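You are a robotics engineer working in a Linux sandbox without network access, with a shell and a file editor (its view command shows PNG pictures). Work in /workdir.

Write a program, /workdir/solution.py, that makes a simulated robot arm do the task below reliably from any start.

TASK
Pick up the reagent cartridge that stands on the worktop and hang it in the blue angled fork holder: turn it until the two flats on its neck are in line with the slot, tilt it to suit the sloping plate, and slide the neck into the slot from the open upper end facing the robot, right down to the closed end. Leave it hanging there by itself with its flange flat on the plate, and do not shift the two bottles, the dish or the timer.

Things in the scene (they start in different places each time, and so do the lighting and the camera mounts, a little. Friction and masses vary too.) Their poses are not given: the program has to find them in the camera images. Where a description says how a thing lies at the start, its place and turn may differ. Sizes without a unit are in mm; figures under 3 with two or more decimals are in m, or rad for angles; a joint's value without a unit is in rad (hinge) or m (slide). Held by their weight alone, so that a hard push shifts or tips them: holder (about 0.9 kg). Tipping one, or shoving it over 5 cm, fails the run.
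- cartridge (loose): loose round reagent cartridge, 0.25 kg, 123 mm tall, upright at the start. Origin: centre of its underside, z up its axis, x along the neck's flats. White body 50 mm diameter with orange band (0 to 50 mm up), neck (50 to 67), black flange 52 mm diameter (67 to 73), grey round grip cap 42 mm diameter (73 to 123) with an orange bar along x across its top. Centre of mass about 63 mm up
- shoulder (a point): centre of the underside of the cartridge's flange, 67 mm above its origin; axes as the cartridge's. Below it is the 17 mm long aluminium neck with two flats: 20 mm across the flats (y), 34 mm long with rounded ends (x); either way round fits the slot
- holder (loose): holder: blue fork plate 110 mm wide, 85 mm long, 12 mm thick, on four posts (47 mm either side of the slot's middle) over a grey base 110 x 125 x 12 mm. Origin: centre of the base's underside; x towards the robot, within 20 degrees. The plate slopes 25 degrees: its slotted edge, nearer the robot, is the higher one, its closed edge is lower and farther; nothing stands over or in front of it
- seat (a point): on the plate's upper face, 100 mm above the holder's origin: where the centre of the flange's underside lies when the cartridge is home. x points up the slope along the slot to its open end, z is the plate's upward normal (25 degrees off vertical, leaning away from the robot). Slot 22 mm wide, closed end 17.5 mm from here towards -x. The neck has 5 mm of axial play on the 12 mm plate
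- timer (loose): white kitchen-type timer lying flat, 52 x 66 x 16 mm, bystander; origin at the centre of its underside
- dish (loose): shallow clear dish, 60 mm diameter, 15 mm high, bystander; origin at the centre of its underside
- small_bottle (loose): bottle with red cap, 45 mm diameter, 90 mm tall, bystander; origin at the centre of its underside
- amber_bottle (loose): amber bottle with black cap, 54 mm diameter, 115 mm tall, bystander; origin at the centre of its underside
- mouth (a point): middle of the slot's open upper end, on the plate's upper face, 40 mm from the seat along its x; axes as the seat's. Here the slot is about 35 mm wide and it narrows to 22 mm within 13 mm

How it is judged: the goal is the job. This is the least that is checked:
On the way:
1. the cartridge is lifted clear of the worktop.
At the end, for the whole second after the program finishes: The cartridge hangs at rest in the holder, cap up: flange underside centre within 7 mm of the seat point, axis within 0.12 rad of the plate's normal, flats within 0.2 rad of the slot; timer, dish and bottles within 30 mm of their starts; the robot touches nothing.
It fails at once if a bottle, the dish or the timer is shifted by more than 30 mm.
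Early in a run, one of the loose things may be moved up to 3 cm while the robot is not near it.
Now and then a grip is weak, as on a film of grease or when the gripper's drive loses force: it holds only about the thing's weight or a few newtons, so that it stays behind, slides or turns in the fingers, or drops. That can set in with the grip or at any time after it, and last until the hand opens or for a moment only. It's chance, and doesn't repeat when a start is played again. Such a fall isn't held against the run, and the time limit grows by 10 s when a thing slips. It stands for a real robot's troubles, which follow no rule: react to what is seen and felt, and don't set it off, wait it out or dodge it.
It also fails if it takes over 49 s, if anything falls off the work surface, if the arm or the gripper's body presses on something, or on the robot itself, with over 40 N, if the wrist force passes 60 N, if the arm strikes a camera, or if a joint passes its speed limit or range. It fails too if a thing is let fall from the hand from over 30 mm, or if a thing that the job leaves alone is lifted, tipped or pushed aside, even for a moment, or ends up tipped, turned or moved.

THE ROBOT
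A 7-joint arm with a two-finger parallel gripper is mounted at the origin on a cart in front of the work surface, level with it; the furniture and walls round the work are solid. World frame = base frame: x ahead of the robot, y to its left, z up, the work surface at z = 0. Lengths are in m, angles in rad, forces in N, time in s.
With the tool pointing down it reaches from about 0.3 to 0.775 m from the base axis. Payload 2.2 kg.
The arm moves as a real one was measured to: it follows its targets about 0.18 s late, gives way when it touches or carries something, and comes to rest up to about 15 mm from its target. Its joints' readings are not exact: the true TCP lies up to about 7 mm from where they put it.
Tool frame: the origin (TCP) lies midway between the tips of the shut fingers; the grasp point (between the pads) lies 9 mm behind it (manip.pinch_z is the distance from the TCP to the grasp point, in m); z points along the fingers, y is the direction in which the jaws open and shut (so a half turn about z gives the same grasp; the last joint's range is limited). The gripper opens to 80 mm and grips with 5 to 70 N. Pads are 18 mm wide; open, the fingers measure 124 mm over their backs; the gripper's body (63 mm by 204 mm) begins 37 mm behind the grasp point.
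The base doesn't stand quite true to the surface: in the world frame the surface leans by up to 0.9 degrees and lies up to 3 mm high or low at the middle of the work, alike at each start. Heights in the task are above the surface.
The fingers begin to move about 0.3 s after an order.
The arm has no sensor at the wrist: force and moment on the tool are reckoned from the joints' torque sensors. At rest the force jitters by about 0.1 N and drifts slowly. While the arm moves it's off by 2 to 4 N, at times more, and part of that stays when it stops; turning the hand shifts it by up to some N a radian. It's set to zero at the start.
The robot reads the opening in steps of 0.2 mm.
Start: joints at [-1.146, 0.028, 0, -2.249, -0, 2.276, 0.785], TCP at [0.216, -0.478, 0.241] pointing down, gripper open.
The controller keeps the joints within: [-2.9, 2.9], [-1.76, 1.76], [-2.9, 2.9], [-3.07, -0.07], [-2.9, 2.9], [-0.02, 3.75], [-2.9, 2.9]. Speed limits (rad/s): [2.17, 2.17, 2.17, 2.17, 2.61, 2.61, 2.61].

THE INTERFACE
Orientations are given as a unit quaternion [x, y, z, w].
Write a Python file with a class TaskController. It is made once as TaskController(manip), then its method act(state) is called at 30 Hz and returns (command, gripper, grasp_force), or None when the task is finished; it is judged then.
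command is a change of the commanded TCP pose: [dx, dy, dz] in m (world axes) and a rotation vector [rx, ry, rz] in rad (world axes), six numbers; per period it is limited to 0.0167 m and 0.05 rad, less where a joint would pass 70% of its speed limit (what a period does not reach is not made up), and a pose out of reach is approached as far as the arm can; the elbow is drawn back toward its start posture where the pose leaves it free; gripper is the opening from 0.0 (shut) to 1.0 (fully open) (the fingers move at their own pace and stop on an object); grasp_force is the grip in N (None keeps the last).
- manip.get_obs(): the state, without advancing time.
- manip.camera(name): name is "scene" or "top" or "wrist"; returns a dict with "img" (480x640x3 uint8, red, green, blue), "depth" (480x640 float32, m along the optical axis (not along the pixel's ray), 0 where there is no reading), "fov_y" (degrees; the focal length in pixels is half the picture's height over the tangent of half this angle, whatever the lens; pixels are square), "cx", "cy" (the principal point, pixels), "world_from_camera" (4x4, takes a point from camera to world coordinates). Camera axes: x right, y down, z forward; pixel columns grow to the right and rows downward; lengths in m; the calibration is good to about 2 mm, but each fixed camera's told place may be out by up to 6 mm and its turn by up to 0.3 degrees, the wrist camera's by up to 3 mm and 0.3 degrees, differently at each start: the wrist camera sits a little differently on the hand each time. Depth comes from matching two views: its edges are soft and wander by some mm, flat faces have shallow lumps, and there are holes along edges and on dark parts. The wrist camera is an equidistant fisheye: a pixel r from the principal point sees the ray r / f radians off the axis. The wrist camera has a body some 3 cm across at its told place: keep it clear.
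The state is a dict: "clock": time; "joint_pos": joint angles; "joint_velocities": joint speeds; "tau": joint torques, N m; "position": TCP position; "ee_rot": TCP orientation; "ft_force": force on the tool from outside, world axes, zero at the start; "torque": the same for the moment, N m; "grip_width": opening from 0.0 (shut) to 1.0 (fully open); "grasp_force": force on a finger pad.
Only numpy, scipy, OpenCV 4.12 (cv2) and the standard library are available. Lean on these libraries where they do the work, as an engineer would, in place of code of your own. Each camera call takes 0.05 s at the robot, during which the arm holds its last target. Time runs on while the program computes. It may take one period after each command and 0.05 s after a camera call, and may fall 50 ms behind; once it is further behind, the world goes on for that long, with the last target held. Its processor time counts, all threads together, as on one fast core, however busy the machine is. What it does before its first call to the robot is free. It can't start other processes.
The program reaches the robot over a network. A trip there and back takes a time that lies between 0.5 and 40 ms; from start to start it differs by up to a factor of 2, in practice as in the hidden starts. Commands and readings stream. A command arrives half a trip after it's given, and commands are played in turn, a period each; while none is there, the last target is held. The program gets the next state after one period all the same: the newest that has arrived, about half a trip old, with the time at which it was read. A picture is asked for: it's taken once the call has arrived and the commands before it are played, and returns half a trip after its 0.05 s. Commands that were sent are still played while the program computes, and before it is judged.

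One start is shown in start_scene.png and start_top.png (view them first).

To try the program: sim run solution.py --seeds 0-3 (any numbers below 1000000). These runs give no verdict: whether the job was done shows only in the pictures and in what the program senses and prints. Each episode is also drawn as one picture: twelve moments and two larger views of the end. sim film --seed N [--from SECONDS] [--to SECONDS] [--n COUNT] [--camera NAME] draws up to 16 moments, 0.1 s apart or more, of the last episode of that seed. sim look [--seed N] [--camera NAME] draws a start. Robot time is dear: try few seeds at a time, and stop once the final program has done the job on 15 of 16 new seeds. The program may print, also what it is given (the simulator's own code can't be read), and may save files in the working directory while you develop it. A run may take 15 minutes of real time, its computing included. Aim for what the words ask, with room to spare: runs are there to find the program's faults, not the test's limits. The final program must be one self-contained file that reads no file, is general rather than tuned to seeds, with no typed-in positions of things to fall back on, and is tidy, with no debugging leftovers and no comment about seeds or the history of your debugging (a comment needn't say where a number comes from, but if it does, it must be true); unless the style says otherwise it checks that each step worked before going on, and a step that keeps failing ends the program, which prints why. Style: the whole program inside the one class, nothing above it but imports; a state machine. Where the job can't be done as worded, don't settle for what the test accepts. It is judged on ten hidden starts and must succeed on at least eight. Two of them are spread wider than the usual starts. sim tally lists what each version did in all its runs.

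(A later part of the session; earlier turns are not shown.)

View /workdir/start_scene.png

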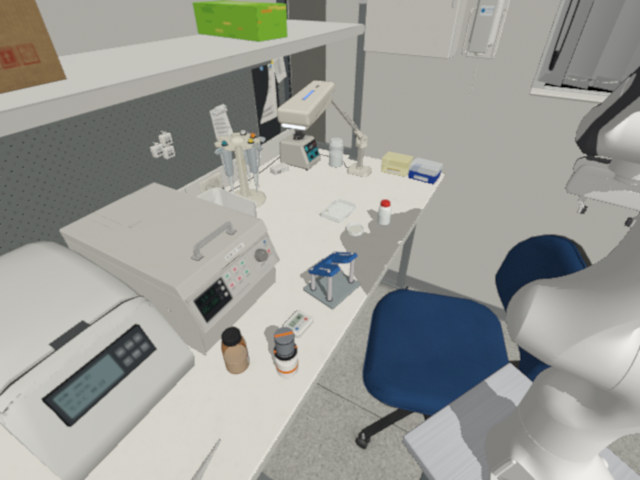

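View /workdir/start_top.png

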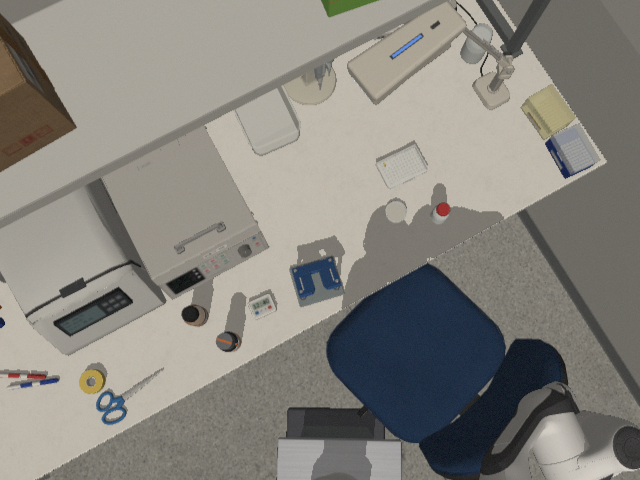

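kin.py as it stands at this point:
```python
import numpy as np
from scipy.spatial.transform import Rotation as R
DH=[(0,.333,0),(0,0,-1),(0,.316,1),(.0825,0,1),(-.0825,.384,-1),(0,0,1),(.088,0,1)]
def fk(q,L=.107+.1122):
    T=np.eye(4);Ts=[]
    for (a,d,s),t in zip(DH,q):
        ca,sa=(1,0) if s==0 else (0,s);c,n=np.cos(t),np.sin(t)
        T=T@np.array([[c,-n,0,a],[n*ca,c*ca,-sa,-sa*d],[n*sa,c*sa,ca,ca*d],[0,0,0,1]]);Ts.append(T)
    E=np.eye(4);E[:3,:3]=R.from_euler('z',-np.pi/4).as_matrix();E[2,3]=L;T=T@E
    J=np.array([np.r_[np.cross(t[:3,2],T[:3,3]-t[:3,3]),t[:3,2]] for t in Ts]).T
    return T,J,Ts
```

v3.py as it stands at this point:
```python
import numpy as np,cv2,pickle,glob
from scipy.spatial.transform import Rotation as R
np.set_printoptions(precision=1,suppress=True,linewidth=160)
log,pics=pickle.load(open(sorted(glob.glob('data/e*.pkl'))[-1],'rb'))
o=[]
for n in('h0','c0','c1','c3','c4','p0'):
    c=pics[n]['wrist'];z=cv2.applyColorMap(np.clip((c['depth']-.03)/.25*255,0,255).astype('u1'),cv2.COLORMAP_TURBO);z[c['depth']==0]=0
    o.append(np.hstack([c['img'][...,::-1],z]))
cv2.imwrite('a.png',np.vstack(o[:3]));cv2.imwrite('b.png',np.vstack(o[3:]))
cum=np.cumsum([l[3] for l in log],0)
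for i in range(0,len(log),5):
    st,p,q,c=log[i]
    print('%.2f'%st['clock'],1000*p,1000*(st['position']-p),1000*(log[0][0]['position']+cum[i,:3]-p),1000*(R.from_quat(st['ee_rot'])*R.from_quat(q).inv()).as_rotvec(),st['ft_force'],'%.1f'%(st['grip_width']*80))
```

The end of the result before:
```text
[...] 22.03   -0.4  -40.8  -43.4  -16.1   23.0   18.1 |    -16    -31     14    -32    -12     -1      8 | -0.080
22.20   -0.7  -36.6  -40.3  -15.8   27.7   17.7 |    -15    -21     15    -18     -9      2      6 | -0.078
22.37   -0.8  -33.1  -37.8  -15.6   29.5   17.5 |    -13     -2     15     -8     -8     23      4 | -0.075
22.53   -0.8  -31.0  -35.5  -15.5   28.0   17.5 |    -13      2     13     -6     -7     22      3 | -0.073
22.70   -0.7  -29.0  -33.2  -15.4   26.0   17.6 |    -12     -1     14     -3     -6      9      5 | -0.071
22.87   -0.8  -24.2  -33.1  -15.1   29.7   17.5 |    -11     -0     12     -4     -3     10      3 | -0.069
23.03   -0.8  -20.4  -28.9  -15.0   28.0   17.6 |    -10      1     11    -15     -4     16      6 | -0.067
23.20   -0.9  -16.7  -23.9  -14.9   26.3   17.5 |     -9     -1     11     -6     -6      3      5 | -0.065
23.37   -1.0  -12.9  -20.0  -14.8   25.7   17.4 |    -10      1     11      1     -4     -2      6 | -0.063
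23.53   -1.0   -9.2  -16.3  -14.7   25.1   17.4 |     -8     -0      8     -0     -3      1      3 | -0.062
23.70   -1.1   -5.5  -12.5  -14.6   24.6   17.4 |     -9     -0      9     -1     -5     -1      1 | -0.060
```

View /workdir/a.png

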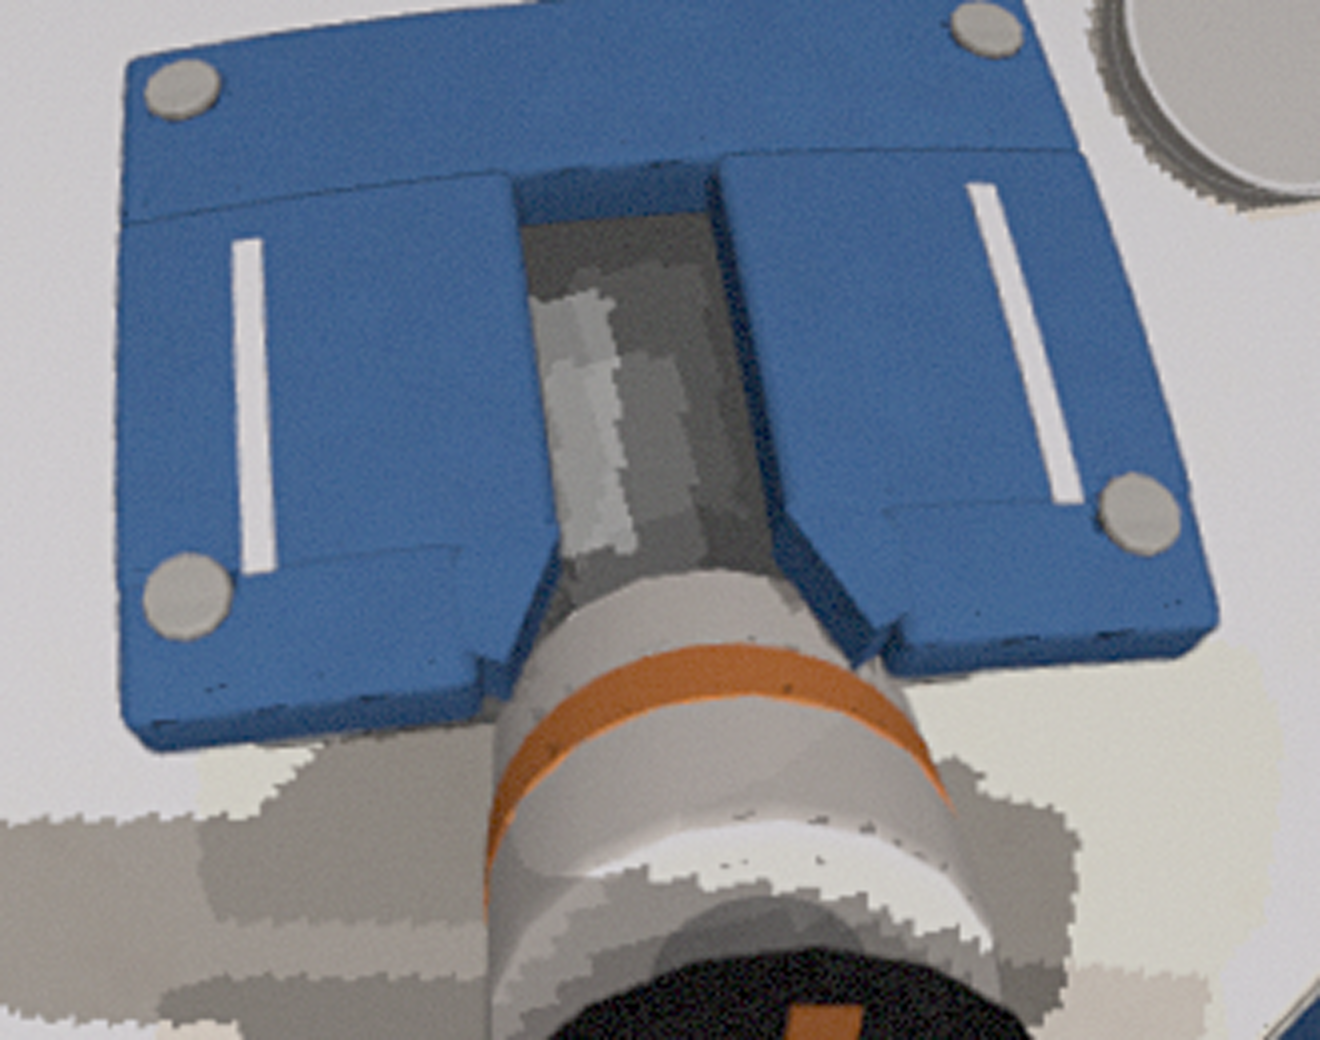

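```bash
cd /workdir; cat > v5.py <<'E'
import numpy as np,cv2,pickle,glob
from kin import *
np.set_printoptions(precision=2,suppress=True,linewidth=200)
log,pics=pickle.load(open(sorted(glob.glob('data/e*.pkl'))[0],'rb'))
p=log[0][0]['position'].copy();r=R.from_quat(log[0][0]['ee_rot'])
q0=log[0][0]['joint_pos'];Q=np.array([l[0]['joint_pos'] for l in log]);V=np.array([l[0]['joint_velocities'] for l in log]);t=np.array([l[0]['clock'] for l in log])
X=[]
for st,_,_,c in log:
    p=p+c[:3];r=R.from_rotvec(c[3:])*r;X.append((p,r))
def ikrun(g):
    qd=q0.copy();o=[]
    for p,r in X:
        for it in range(3):
            T,J,_=fk(qd);Ji=np.linalg.pinv(J);qd=qd+Ji@np.r_[p-T[:3,3],(r*R.from_matrix(T[:3,:3]).inv()).as_rotvec()]
            if it==0: qd=qd+g*(np.eye(7)-Ji@J)@(q0-qd)
        o.append(qd)
    return np.array(o)
best=min((np.abs(ikrun(g)[:-6,2]-Q[6:,2]).mean(),g) for g in(.005,.01,.015,.02,.03,.05,.1));print(best)
QD=ikrun(best[1]);print(np.c_[t,QD[:,2],Q[:,2],QD[:,0],Q[:,0]][::25])
pickle.dump((t,Q,V,QD),open('data/id.pk','wb'))
Kq=np.diag([40,30,50,25,35,25,10.]);Dq=np.diag([4,6,5,5,3,2,1.])
for kx in(400,750):
  print(kx);tau=[]
  for i in range(2,len(Q)):
    T,J,_=fk(Q[i],.107);tau.append((Kq+J.T@np.diag([kx]*3+[15]*3)@J)@(QD[i-2]-Q[i])-(Dq+J.T@np.diag([37]*3+[2]*3)@J)@V[i])
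  tau=np.array(tau)
  for j in range(7):
    v=V[2:,j];print(j,[(round(tau[m,j].mean(),2),round(tau[m,j].std(),2)) for m in(v<-.1,(v<-.015)&(v>-.1),(v>.015)&(v<.1),v>.1)])
E
python3 v5.py | sed 's/np.float64//g'
```

```text
((0.4841873374401367), 0.1)
[[ 0.    0.    0.   -1.15 -1.15]
 [ 0.89  0.17  0.09 -0.98 -1.05]
 [ 1.73  0.48  0.34 -0.68 -0.69]
 [ 2.56  0.49  0.4  -0.44 -0.38]
 [ 3.61  0.5   0.3  -0.42 -0.26]
 [ 4.44  0.77  0.39 -0.3  -0.04]
 [ 5.28  0.81  0.4  -0.25  0.16]
 [ 6.11  0.84  0.3  -0.28  0.25]
 [ 7.15  0.75  0.22 -0.14  0.34]
 [ 7.98  0.62  0.13  0.04  0.48]
 [ 8.82  0.57  0.06  0.11  0.55]
 [ 9.86  0.55  0.02  0.1   0.58]
 [10.69  0.55 -0.01  0.08  0.6 ]
 [11.73  0.58 -0.01  0.04  0.6 ]
 [12.57  0.58 -0.01  0.04  0.6 ]
 [13.62  0.62 -0.02  0.01  0.61]
 [14.45  0.67 -0.02 -0.03  0.61]
 [15.49  0.65 -0.06 -0.1   0.61]
 [16.32  0.56 -0.17 -0.3   0.48]
 [17.16  0.44 -0.24 -0.38  0.33]
 [17.99  0.42 -0.21 -0.36  0.26]
 [18.82  0.39 -0.16 -0.33  0.22]
 [19.87  0.41 -0.13 -0.34  0.19]
 [20.7   0.42 -0.11 -0.35  0.16]
 [21.53  0.43 -0.09 -0.36  0.15]
 [22.37  0.43 -0.08 -0.37  0.13]
 [23.2   0.42 -0.06 -0.36  0.12]]
400
0 [((-32.42), (1.79)), ((-22.45), (2.75)), ((-16.78), (6.23)), ((-7.33), (7.96))]
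1 [((4.41), (7.08)), ((7.58), (5.33)), ((10.72), (4.71)), ((8.92), (5.96))]
2 [((25.37), (9.46)), ((26.41), (6.42)), ((25.57), (6.4)), ((10.34), (6.25))]
3 [((-6.72), (4.02)), ((-7.23), (3.42)), ((-3.55), (2.51)), ((-2.36), (3.81))]
4 [((-5.95), (3.88)), ((-8.97), (2.56)), ((-6.37), (3.97)), ((-8.12), (0.44))]
5 [((-4.17), (1.71)), ((-3.0), (1.58)), ((-1.52), (1.79)), ((-2.46), (1.56))]
6 [((-0.92), (0.58)), ((0.48), (0.36)), ((1.87), (0.61)), ((1.71), (1.2))]
750
0 [((-37.49), (3.06)), ((-22.59), (3.49)), ((-16.07), (7.07)), ((-3.05), (10.63))]
1 [((6.91), (10.38)), ((13.02), (8.78)), ((17.81), (8.28)), ((14.74), (10.38))]
2 [((23.82), (8.34)), ((26.51), (5.85)), ((26.36), (5.38)), ((18.18), (6.24))]
3 [((-12.13), (6.84)), ((-12.52), (6.09)), ((-6.41), (4.45)), ((-4.03), (7.3))]
4 [((-5.73), (3.9)), ((-8.9), (2.58)), ((-6.36), (4.13)), ((-8.33), (0.34))]
5 [((-4.59), (2.41)), ((-3.42), (2.12)), ((-2.43), (2.3)), ((-3.96), (1.88))]
6 [((-0.92), (0.58)), ((0.48), (0.36)), ((1.87), (0.61)), ((1.71), (1.2))]
```

```bash
cd /workdir; cat > v5.py <<'E'
import numpy as np,cv2,pickle,glob
from kin import *
np.set_printoptions(precision=2,suppress=True,linewidth=200)
log,pics=pickle.load(open(sorted(glob.glob('data/e*.pkl'))[0],'rb'))
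p=log[0][0]['position'].copy();r=R.from_quat(log[0][0]['ee_rot'])
q0=log[0][0]['joint_pos'];Q=np.array([l[0]['joint_pos'] for l in log]);V=np.array([l[0]['joint_velocities'] for l in log]);t=np.array([l[0]['clock'] for l in log])
QD=[];qd=q0.copy()
for i,(st,_,_,c) in enumerate(log):
    p=p+c[:3];r=R.from_rotvec(c[3:])*r
    qd[2]=Q[min(i+7,len(Q)-1),2]
    for it in range(4):
        T,J,_=fk(qd);J[:,2]=0;qd=qd+np.linalg.pinv(J)@np.r_[p-T[:3,3],(r*R.from_matrix(T[:3,:3]).inv()).as_rotvec()]
    QD.append(qd.copy())
QD=np.array(QD);pickle.dump((t,Q,V,QD),open('data/id.pk','wb'))
Kq=np.diag([40,30,50,25,35,25,10.]);Dq=np.diag([4,6,5,5,3,2,1.])
for kx,kr in((0,0),(400,15),(750,15)):
 for dl in(1,2,3):
  print(kx,dl);tau=[]
  for i in range(3,len(Q)):
    T,J,_=fk(Q[i],.107);tau.append((Kq+J.T@np.diag([kx]*3+[kr]*3)@J)@(QD[i-dl]-Q[i])-(Dq+(kx>0)*J.T@np.diag([37]*3+[2]*3)@J)@V[i])
  tau=np.array(tau)
  for j in range(7):
    v=V[3:,j];print(j,['%.2f+-%.2f'%(tau[m,j].mean(),tau[m,j].std()) for m in(v<-.1,(v<-.015)&(v>-.1),(v>.015)&(v<.1),v>.1)])
E
python3 v5.py
```

```text
0 1
0 ['-0.51+-0.13', '-0.20+-0.10', '0.34+-0.20', '0.79+-0.36']
1 ['-1.00+-0.36', '-1.06+-0.31', '0.39+-0.57', '0.75+-0.70']
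2 ['-0.63+-0.16', '-0.34+-0.24', '0.19+-0.19', '1.03+-0.48']
3 ['-1.07+-0.29', '-0.89+-0.28', '0.63+-0.29', '0.94+-0.45']
4 ['-1.45+-0.26', '-0.78+-0.27', '1.08+-0.20', '1.16+-0.03']
5 ['-1.15+-0.52', '-0.60+-0.24', '0.67+-0.19', '1.13+-0.23']
6 ['-0.94+-0.28', '-0.44+-0.07', '0.18+-0.08', '0.34+-0.11']
0 2
0 ['-0.28+-0.08', '-0.15+-0.08', '0.25+-0.15', '0.46+-0.24']
1 ['-0.89+-0.32', '-1.01+-0.25', '0.32+-0.48', '0.54+-0.54']
2 ['-0.43+-0.14', '-0.24+-0.18', '0.13+-0.13', '0.68+-0.33']
3 ['-0.95+-0.23', '-0.85+-0.22', '0.58+-0.19', '0.71+-0.31']
4 ['-1.28+-0.17', '-0.74+-0.21', '1.02+-0.19', '1.03+-0.02']
5 ['-0.98+-0.40', '-0.57+-0.19', '0.65+-0.15', '0.97+-0.15']
6 ['-0.78+-0.20', '-0.42+-0.06', '0.17+-0.08', '0.26+-0.09']
0 3
0 ['-0.06+-0.05', '-0.10+-0.06', '0.16+-0.13', '0.13+-0.22']
1 ['-0.76+-0.29', '-0.96+-0.20', '0.25+-0.41', '0.31+-0.41']
2 ['-0.22+-0.13', '-0.13+-0.13', '0.07+-0.09', '0.33+-0.19']
3 ['-0.83+-0.18', '-0.81+-0.19', '0.53+-0.12', '0.48+-0.20']
4 ['-1.10+-0.08', '-0.70+-0.17', '0.95+-0.18', '0.91+-0.01']
5 ['-0.80+-0.29', '-0.53+-0.17', '0.62+-0.12', '0.81+-0.09']
6 ['-0.61+-0.13', '-0.40+-0.05', '0.15+-0.07', '0.18+-0.08']
400 1
0 ['-4.19+-1.28', '-0.60+-0.84', '0.87+-1.16', '3.79+-3.24']
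1 ['-2.68+-1.51', '-2.45+-1.07', '0.94+-1.57', '2.02+-1.43']
2 ['-2.11+-2.20', '-0.55+-1.22', '0.39+-1.62', '7.15+-1.43']
3 ['-2.18+-0.96', '-1.47+-0.97', '1.75+-0.67', '2.03+-1.08']
4 ['-1.49+-0.25', '-0.83+-0.33', '1.42+-0.25', '1.99+-0.05']
5 ['-1.06+-0.63', '-0.41+-0.37', '0.65+-0.19', '1.03+-0.41']
6 ['-2.21+-0.76', '-0.80+-0.16', '0.37+-0.14', '0.72+-0.57']
400 2
0 ['-2.65+-0.78', '-0.51+-0.57', '0.66+-0.76', '2.28+-1.97']
1 ['-2.39+-1.13', '-2.33+-0.89', '0.74+-1.27', '1.61+-1.10']
2 ['-1.37+-1.43', '-0.34+-0.82', '0.14+-1.09', '4.41+-0.96']
3 ['-1.88+-0.66', '-1.39+-0.77', '1.65+-0.58', '1.67+-0.67']
4 ['-1.29+-0.16', '-0.78+-0.28', '1.31+-0.18', '1.66+-0.03']
5 ['-0.89+-0.39', '-0.39+-0.31', '0.62+-0.19', '0.85+-0.29']
6 ['-1.63+-0.44', '-0.78+-0.09', '0.35+-0.08', '0.59+-0.31']
400 3
0 ['-1.07+-0.35', '-0.42+-0.33', '0.48+-0.42', '0.76+-0.85']
1 ['-2.07+-0.79', '-2.21+-0.75', '0.53+-0.99', '1.18+-0.80']
2 ['-0.64+-0.71', '-0.13+-0.47', '-0.11+-0.60', '1.66+-0.63']
3 ['-1.57+-0.37', '-1.30+-0.59', '1.55+-0.52', '1.29+-0.30']
4 ['-1.07+-0.10', '-0.73+-0.24', '1.20+-0.14', '1.32+-0.01']
5 ['-0.70+-0.15', '-0.37+-0.27', '0.59+-0.19', '0.67+-0.19']
6 ['-1.04+-0.14', '-0.75+-0.02', '0.33+-0.04', '0.46+-0.05']
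750 1
0 ['-9.37+-2.73', '-0.88+-1.75', '1.25+-2.23', '8.64+-7.75']
1 ['-4.66+-3.74', '-3.49+-1.94', '1.73+-3.01', '3.58+-2.66']
2 ['-4.13+-5.14', '-0.89+-2.74', '1.00+-3.64', '16.92+-2.75']
3 ['-4.06+-2.13', '-2.35+-1.87', '2.88+-1.19', '3.57+-2.37']
4 ['-1.33+-0.28', '-0.81+-0.30', '1.38+-0.31', '1.75+-0.16']
5 ['-0.58+-0.84', '-0.05+-0.59', '0.40+-0.40', '0.57+-0.63']
6 ['-2.21+-0.76', '-0.80+-0.16', '0.37+-0.14', '0.72+-0.57']
750 2
0 ['-6.92+-1.92', '-0.76+-1.31', '0.96+-1.57', '6.25+-5.60']
1 ['-4.22+-3.03', '-3.34+-1.65', '1.42+-2.52', '3.03+-2.12']
2 ['-3.03+-3.83', '-0.62+-2.04', '0.62+-2.74', '12.38+-1.96']
3 ['-3.59+-1.66', '-2.22+-1.55', '2.72+-1.05', '3.05+-1.73']
4 ['-1.15+-0.21', '-0.76+-0.25', '1.28+-0.28', '1.46+-0.12']
5 ['-0.45+-0.61', '-0.05+-0.50', '0.37+-0.37', '0.42+-0.50']
6 ['-1.63+-0.44', '-0.78+-0.09', '0.35+-0.08', '0.59+-0.31']
750 3
0 ['-4.42+-1.16', '-0.64+-0.88', '0.71+-1.00', '3.84+-3.48']
1 ['-3.72+-2.31', '-3.18+-1.40', '1.10+-2.05', '2.45+-1.58']
2 ['-1.94+-2.52', '-0.34+-1.36', '0.23+-1.83', '7.83+-1.22']
3 ['-3.08+-1.20', '-2.08+-1.25', '2.56+-0.95', '2.50+-1.10']
4 ['-0.95+-0.16', '-0.72+-0.22', '1.18+-0.27', '1.16+-0.08']
5 ['-0.32+-0.42', '-0.05+-0.43', '0.34+-0.34', '0.27+-0.38']
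6 ['-1.04+-0.14', '-0.75+-0.02', '0.33+-0.04', '0.46+-0.05']
```

```bash
cd /workdir; which gcc cc; cat >> kin.py <<'E'
LM=[(4.97,(.004,.002,-.048),(.703,.707,.009)),(.647,(-.003,-.029,.003),(.008,.028,.026)),(3.229,(.028,.039,-.067),(.037,.036,.011)),(3.588,(-.053,.104,.027),(.026,.02,.028)),(1.226,(-.012,.041,-.038),(.036,.029,.009)),(1.667,(.06,-.014,-.011),(.002,.004,.005)),(1.5,(.005,-.002,.1),(.017,.015,.007))]
def mass(Ts):
    M=np.zeros((7,7));Z=np.array([t[:3,2] for t in Ts]);O=np.array([t[:3,3] for t in Ts])
    for i,(m,c,I) in enumerate(LM):
        Rm=Ts[i][:3,:3];p=Rm@c+O[i];Jv=np.cross(Z,p-O).T;Jw=Z.T.copy();Jv[:,i+1:]=0;Jw[:,i+1:]=0
        M+=m*Jv.T@Jv+Jw.T@Rm@np.diag(I)@Rm.T@Jw
    return M
def stepb(q,v,qd,K,D,M,f,b,dt,fr):
    A=M+dt*D+dt*dt*K;Ai=np.linalg.inv(A)
    vn=np.einsum('bij,bj->bi',Ai,np.einsum('bij,bj->bi',M,v)+dt*(np.einsum('bij,bj->bi',K,qd-q)+b+fr))
    for it in range(3):
        for j in range(7):
            n=np.clip(fr[:,j]-vn[:,j]/(Ai[:,j,j]*dt),-f[:,j],f[:,j]);vn+=Ai[:,:,j]*((n-fr[:,j])*dt)[:,None];fr[:,j]=n
    return q+dt*vn,vn
def mats(P,J,M0):
    E=np.exp(P[:,:26]);I=np.eye(7);A=J[:3].T@J[:3];B=J[3:].T@J[3:];s=lambda k:E[:,k,None,None]
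    return E[:,:7,None]*I+s(21)*A+s(22)*B,E[:,7:14,None]*I+s(23)*A+s(24)*B,M0+s(25)*I,E[:,14:21]
E
cat > fit.py <<'E'
import pickle
from kin import *
from scipy.optimize import least_squares
np.set_printoptions(precision=3,suppress=True,linewidth=200)
t,Q,V,QD=pickle.load(open('data/id.pk','rb'))
tt=np.arange(0,t[-1],1/90);Qi=np.array([np.interp(tt,t,Q[:,j]) for j in range(7)]).T
pre=[fk(q,.107) for q in Qi[::3]];Ms=[mass(p[2]) for p in pre];Jt=np.array([fk(q)[1] for q in Qi[::3]])
# commands issued before a picture pause: time of the next sample minus one period
tc=np.r_[t[1:]-1/30,t[-1]];tc=np.where(np.diff(t,append=t[-1])>.06,t,tc)
P0=np.r_[np.log([40,30,50,25,35,25,10,4,6,5,5,3,2,1,.45,1.4,.3,1.4,1,.5,.55,400,15,37,2,.1]),np.zeros(7),.06]
def sim(P):
    n=len(P);q=np.tile(Q[0],(n,1));v=0*q;fr=0*q;o=[]
    qd=np.array([[np.interp(tt-p[33],tc,QD[:,j]) for j in range(7)] for p in P])
    for i in range(len(tt)):
        if i%3==0:
            K,D,M,f=mats(P,pre[i//3][1],Ms[i//3]);b=P[:,26:33]+(tt[i]>13.4)*(Jt[i//3][2]*-2.45)
            o.append(q-Qi[i])
        q,v=stepb(q,v,qd[:,:,i],K,D,M,f,b,1/90,fr)
    e=np.einsum('tij,tbj->bti',Jt,np.array(o))*np.array([1,1,1,.2,.2,.2])*1000
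    return np.c_[e.reshape(n,-1),(P-P0)*5]
def jac(p):
    h=np.r_[np.full(33,.02),.004];r=sim(np.vstack([p,p+np.diag(h)]));return ((r[1:]-r[0])/h[:,None]).T
print(sim(P0[None])[0,:-34].reshape(-1,6).std(0))
s=least_squares(lambda p:sim(p[None])[0],P0,jac,max_nfev=25,x_scale=np.r_[np.ones(33),.1])
print(s.fun[:-34].reshape(-1,6).std(0));E=np.exp(s.x[:26]);print(E[:7],E[7:14],E[14:21],E[21:],s.x[26:],sep='\n');np.save('data/P.npy',s.x)
E
time OMP_NUM_THREADS=1 python3 fit.py
```

```text
[2.511 4.101 0.866 0.805 0.996 2.632]
[0.482 0.382 0.516 0.25  0.416 0.192]
[35.227 30.886 46.165 24.709 28.108 29.87   8.041]
[7.143 6.304 7.432 6.302 2.829 3.392 1.244]
[0.606 1.183 0.4   1.266 0.785 0.49  0.418]
[387.854  11.133  33.997   1.483   0.065]
[ 0.08   0.217  0.08   0.382 -0.151 -0.017  0.173  0.091]
which: no gcc in (/usr/local/sbin:/usr/local/bin:/usr/sbin:/usr/bin:/sbin:/bin)
which: no cc in (/usr/local/sbin:/usr/local/bin:/usr/sbin:/usr/bin:/sbin:/bin)

real	0m39.213s
user	0m38.805s
sys	0m0.285s
```

```bash
cd /workdir; cat > tune.py <<'E'
import sys,pickle
from kin import *
np.set_printoptions(precision=1,suppress=True,linewidth=200)
P=np.load('data/P.npy')
def down(yaw,b=0): return R.from_euler('z',yaw)*R.from_euler('x',np.pi)*R.from_euler('y',b)
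def ik(q,p,r,n=3):
    for i in range(n):
        T,J,_=fk(q);J[:,2]=0;q=q+np.linalg.pinv(J)@np.r_[p-T[:3,3],(r*R.from_matrix(T[:3,:3]).inv()).as_rotvec()]
    return q
KQ=np.diag([35,31,46,25,28,30,8.]);KX=np.diag([390]*3+[11]*3);F=np.array([.6,1.2,.4,1.25,.8,.5,.4])
def run(seed,ff,ki,kp,ks,lag,v0):
    g=np.random.default_rng(seed);Pp=P.copy();Pp[14:21]+=g.normal(0,.15,7)
    hy=g.uniform(-.35,.35);S=np.array([g.uniform(.55,.72),g.uniform(-.05,.12),.13]);d=np.array([np.cos(hy)*.906,np.sin(hy)*.906,-.423]);n=np.array([np.cos(hy)*.423,np.sin(hy)*.423,.906])
    rp=down(hy+g.uniform(-.8,.8));p=np.array([.47,.28,.13]);r=down(g.uniform(-1,1.5),.4);q=ik(np.array([.5,.3,0,-2,0,2.3,.8]),p,r,12)
    ref=[];mark=[]
    def mv(p1,r1,T,smooth=True):
        nonlocal p,r
        w=(r1*r.inv()).as_rotvec()
        for i in range(int(T*30)):
            u=(i+1)/int(T*30);u=u*u*(3-2*u) if smooth else u;ref.append((p+(p1-p)*u,R.from_rotvec(w*u)*r))
        p,r=p1,r1;mark.append(len(ref)-1)
    mv(S-.11*d+g.normal(0,.006,3),rp,2.2);mv(p,r,.4);mv(S-.095*d,rp,.5);mv(S,rp,3,False);mv(p,r,1.5)
    qd=q.copy();cp,cr=ref[0];buf=[q.copy()]*3;q=q[None];v=0*q;fr=0*q;I=np.zeros(6);s=np.zeros(7);E=[]
    for i,(p,r) in enumerate(ref):
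        T,J,Ts=fk(q[0]);Jf=fk(q[0],.107)[1];pd,rd=ref[max(i-lag,0)];p1,r1=ref[max(i-1,0)]
        e=np.r_[pd-T[:3,3],(rd*R.from_matrix(T[:3,:3]).inv()).as_rotvec()];E.append(e)
        vr=30*np.r_[p-p1,(r*r1.inv()).as_rotvec()];sp=max(np.linalg.norm(pd-p)*30/lag,.2*(rd*r.inv()).magnitude()*30/lag)
        w=1/(1+(sp/.08)**2);I+=ki*w*e
        Jr=J.copy();Jr[:,2]=0;dq=np.linalg.pinv(Jr)@(vr+ks*w*e)
        s+=.5*(np.tanh(dq/v0)-s)
        off=I+kp*w*e+ff*J@np.linalg.solve(KQ+Jf.T@KX@Jf,F*s)
        qd=ik(qd,p+off[:3],R.from_rotvec(off[3:])*r,2);buf.append(qd);K,D,M,f=mats(Pp[None],Jf,mass(Ts))
        a=buf.pop(0)
        for k in range(3): q,v=stepb(q,v,(a+(buf[0]-a)*(k+1)/3)[None],K,D,M,f,Pp[None,26:33]-2.45*J[2],1/90,fr)
    E=np.array(E);e=E[mark[2]+35:mark[3]]*1000;l=np.cross(n,d)
    return np.r_[np.linalg.norm(E[mark[1],:3])*1000,np.abs(e[:,:3]@n).max(),np.abs(e[:,:3]@l).max(),np.abs(e[:,:3]@d).max(),np.linalg.norm(e[:,3:],axis=1).max(),np.linalg.norm(E[-25,:3])*1000,np.linalg.norm(E[-1,:3])*1000]
def job(a):
    o=np.array([run(s,*a) for s in range(6)]);return a,o.mean(0),o.max(0)
from multiprocessing import Pool
for x in Pool(4).imap(job,eval(sys.argv[1])): print(*x)
E
time OMP_NUM_THREADS=1 python3 tune.py "[(0,.07,0,0,8,.02),(0,.1,.5,0,8,.02),(0,.1,1,0,8,.02),(.8,.05,0,0,8,.02),(.8,.05,0,2,8,.02),(.8,.05,.5,2,8,.02),(.8,.05,.5,2,7,.02),(.8,.05,.5,2,9,.02),(.8,.08,.5,2,8,.02),(.8,.05,.5,4,8,.02),(.8,.05,.5,1,8,.01),(1,.03,.5,2,8,.02),(.8,.05,1,2,8,.02),(.6,.08,.7,2,8,.02),(.8,.05,.5,2,8,.04),(.9,.03,0,3,8,.02)]"
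```

```text
(0, 0.07, 0, 0, 8, 0.02) [3.7 0.1 0.2 0.3 4.7 1.  0.9] [5.9 0.2 0.4 0.8 9.3 1.5 1.3]
(0, 0.1, 0.5, 0, 8, 0.02) [2.8 0.2 0.2 0.3 4.  0.9 0.9] [3.9 0.2 0.3 0.8 9.4 1.  1. ]
(0, 0.1, 1, 0, 8, 0.02) [1.9 0.4 0.2 0.4 3.8 1.  0.9] [3.4 0.5 0.3 0.8 9.  1.1 1.1]
(0.8, 0.05, 0, 0, 8, 0.02) [4.4 0.2 0.3 0.4 4.7 3.5 1.1] [ 5.6  0.4  0.5  0.5 11.2  3.8  1.9]
(0.8, 0.05, 0, 2, 8, 0.02) [3.8 0.3 0.3 0.4 4.4 0.9 0.7] [5.  0.5 0.6 0.5 8.  1.6 1.1]
(0.8, 0.05, 0.5, 2, 8, 0.02) [2.8 0.4 0.4 0.4 4.4 0.4 0.2] [3.7 0.6 0.9 0.7 6.2 0.7 0.5]
(0.8, 0.05, 0.5, 2, 7, 0.02) [2.1 0.3 0.4 0.3 4.5 0.5 0.4] [2.6 0.5 0.7 0.6 6.8 0.9 0.7]
(0.8, 0.05, 0.5, 2, 9, 0.02) [3.8 0.5 0.4 0.5 4.4 0.4 0.2] [5.1 0.7 1.1 0.7 5.8 0.7 0.5]
(0.8, 0.08, 0.5, 2, 8, 0.02) [2.5 0.2 0.2 0.3 3.5 0.6 0.3] [3.6 0.3 0.4 0.7 6.4 0.7 0.5]
(0.8, 0.05, 0.5, 4, 8, 0.02) [2.3 0.5 0.3 0.4 3.5 0.7 0.7] [2.9 0.6 0.7 0.8 5.4 0.8 0.7]
(0.8, 0.05, 0.5, 1, 8, 0.01) [2.8 0.4 0.3 0.3 3.8 0.5 0.2] [3.7 0.6 0.9 0.6 4.4 0.8 0.5]
(1, 0.03, 0.5, 2, 8, 0.02) [3.3 0.9 0.5 0.9 4.8 0.5 0.4] [4.  1.2 1.4 1.1 6.2 1.  0.9]
(0.8, 0.05, 1, 2, 8, 0.02) [2.  0.6 0.4 0.4 3.9 0.7 0.7] [2.5 0.9 0.7 0.8 5.2 0.8 0.8]
(0.6, 0.08, 0.7, 2, 8, 0.02) [1.9 0.2 0.2 0.3 3.4 0.6 0.5] [2.7 0.3 0.4 0.7 7.  0.7 0.6]
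(0.8, 0.05, 0.5, 2, 8, 0.04) [3.2 0.4 0.3 0.6 5.  1.  0.9] [4.1 0.6 0.8 0.7 8.3 1.6 1.1]
(0.9, 0.03, 0, 3, 8, 0.02) [3.7 0.9 0.5 0.8 4.9 0.7 0.5] [4.3 1.3 1.3 1.1 6.1 1.2 0.9]

real	0m48.953s
user	3m11.050s
sys	0m0.229s
```

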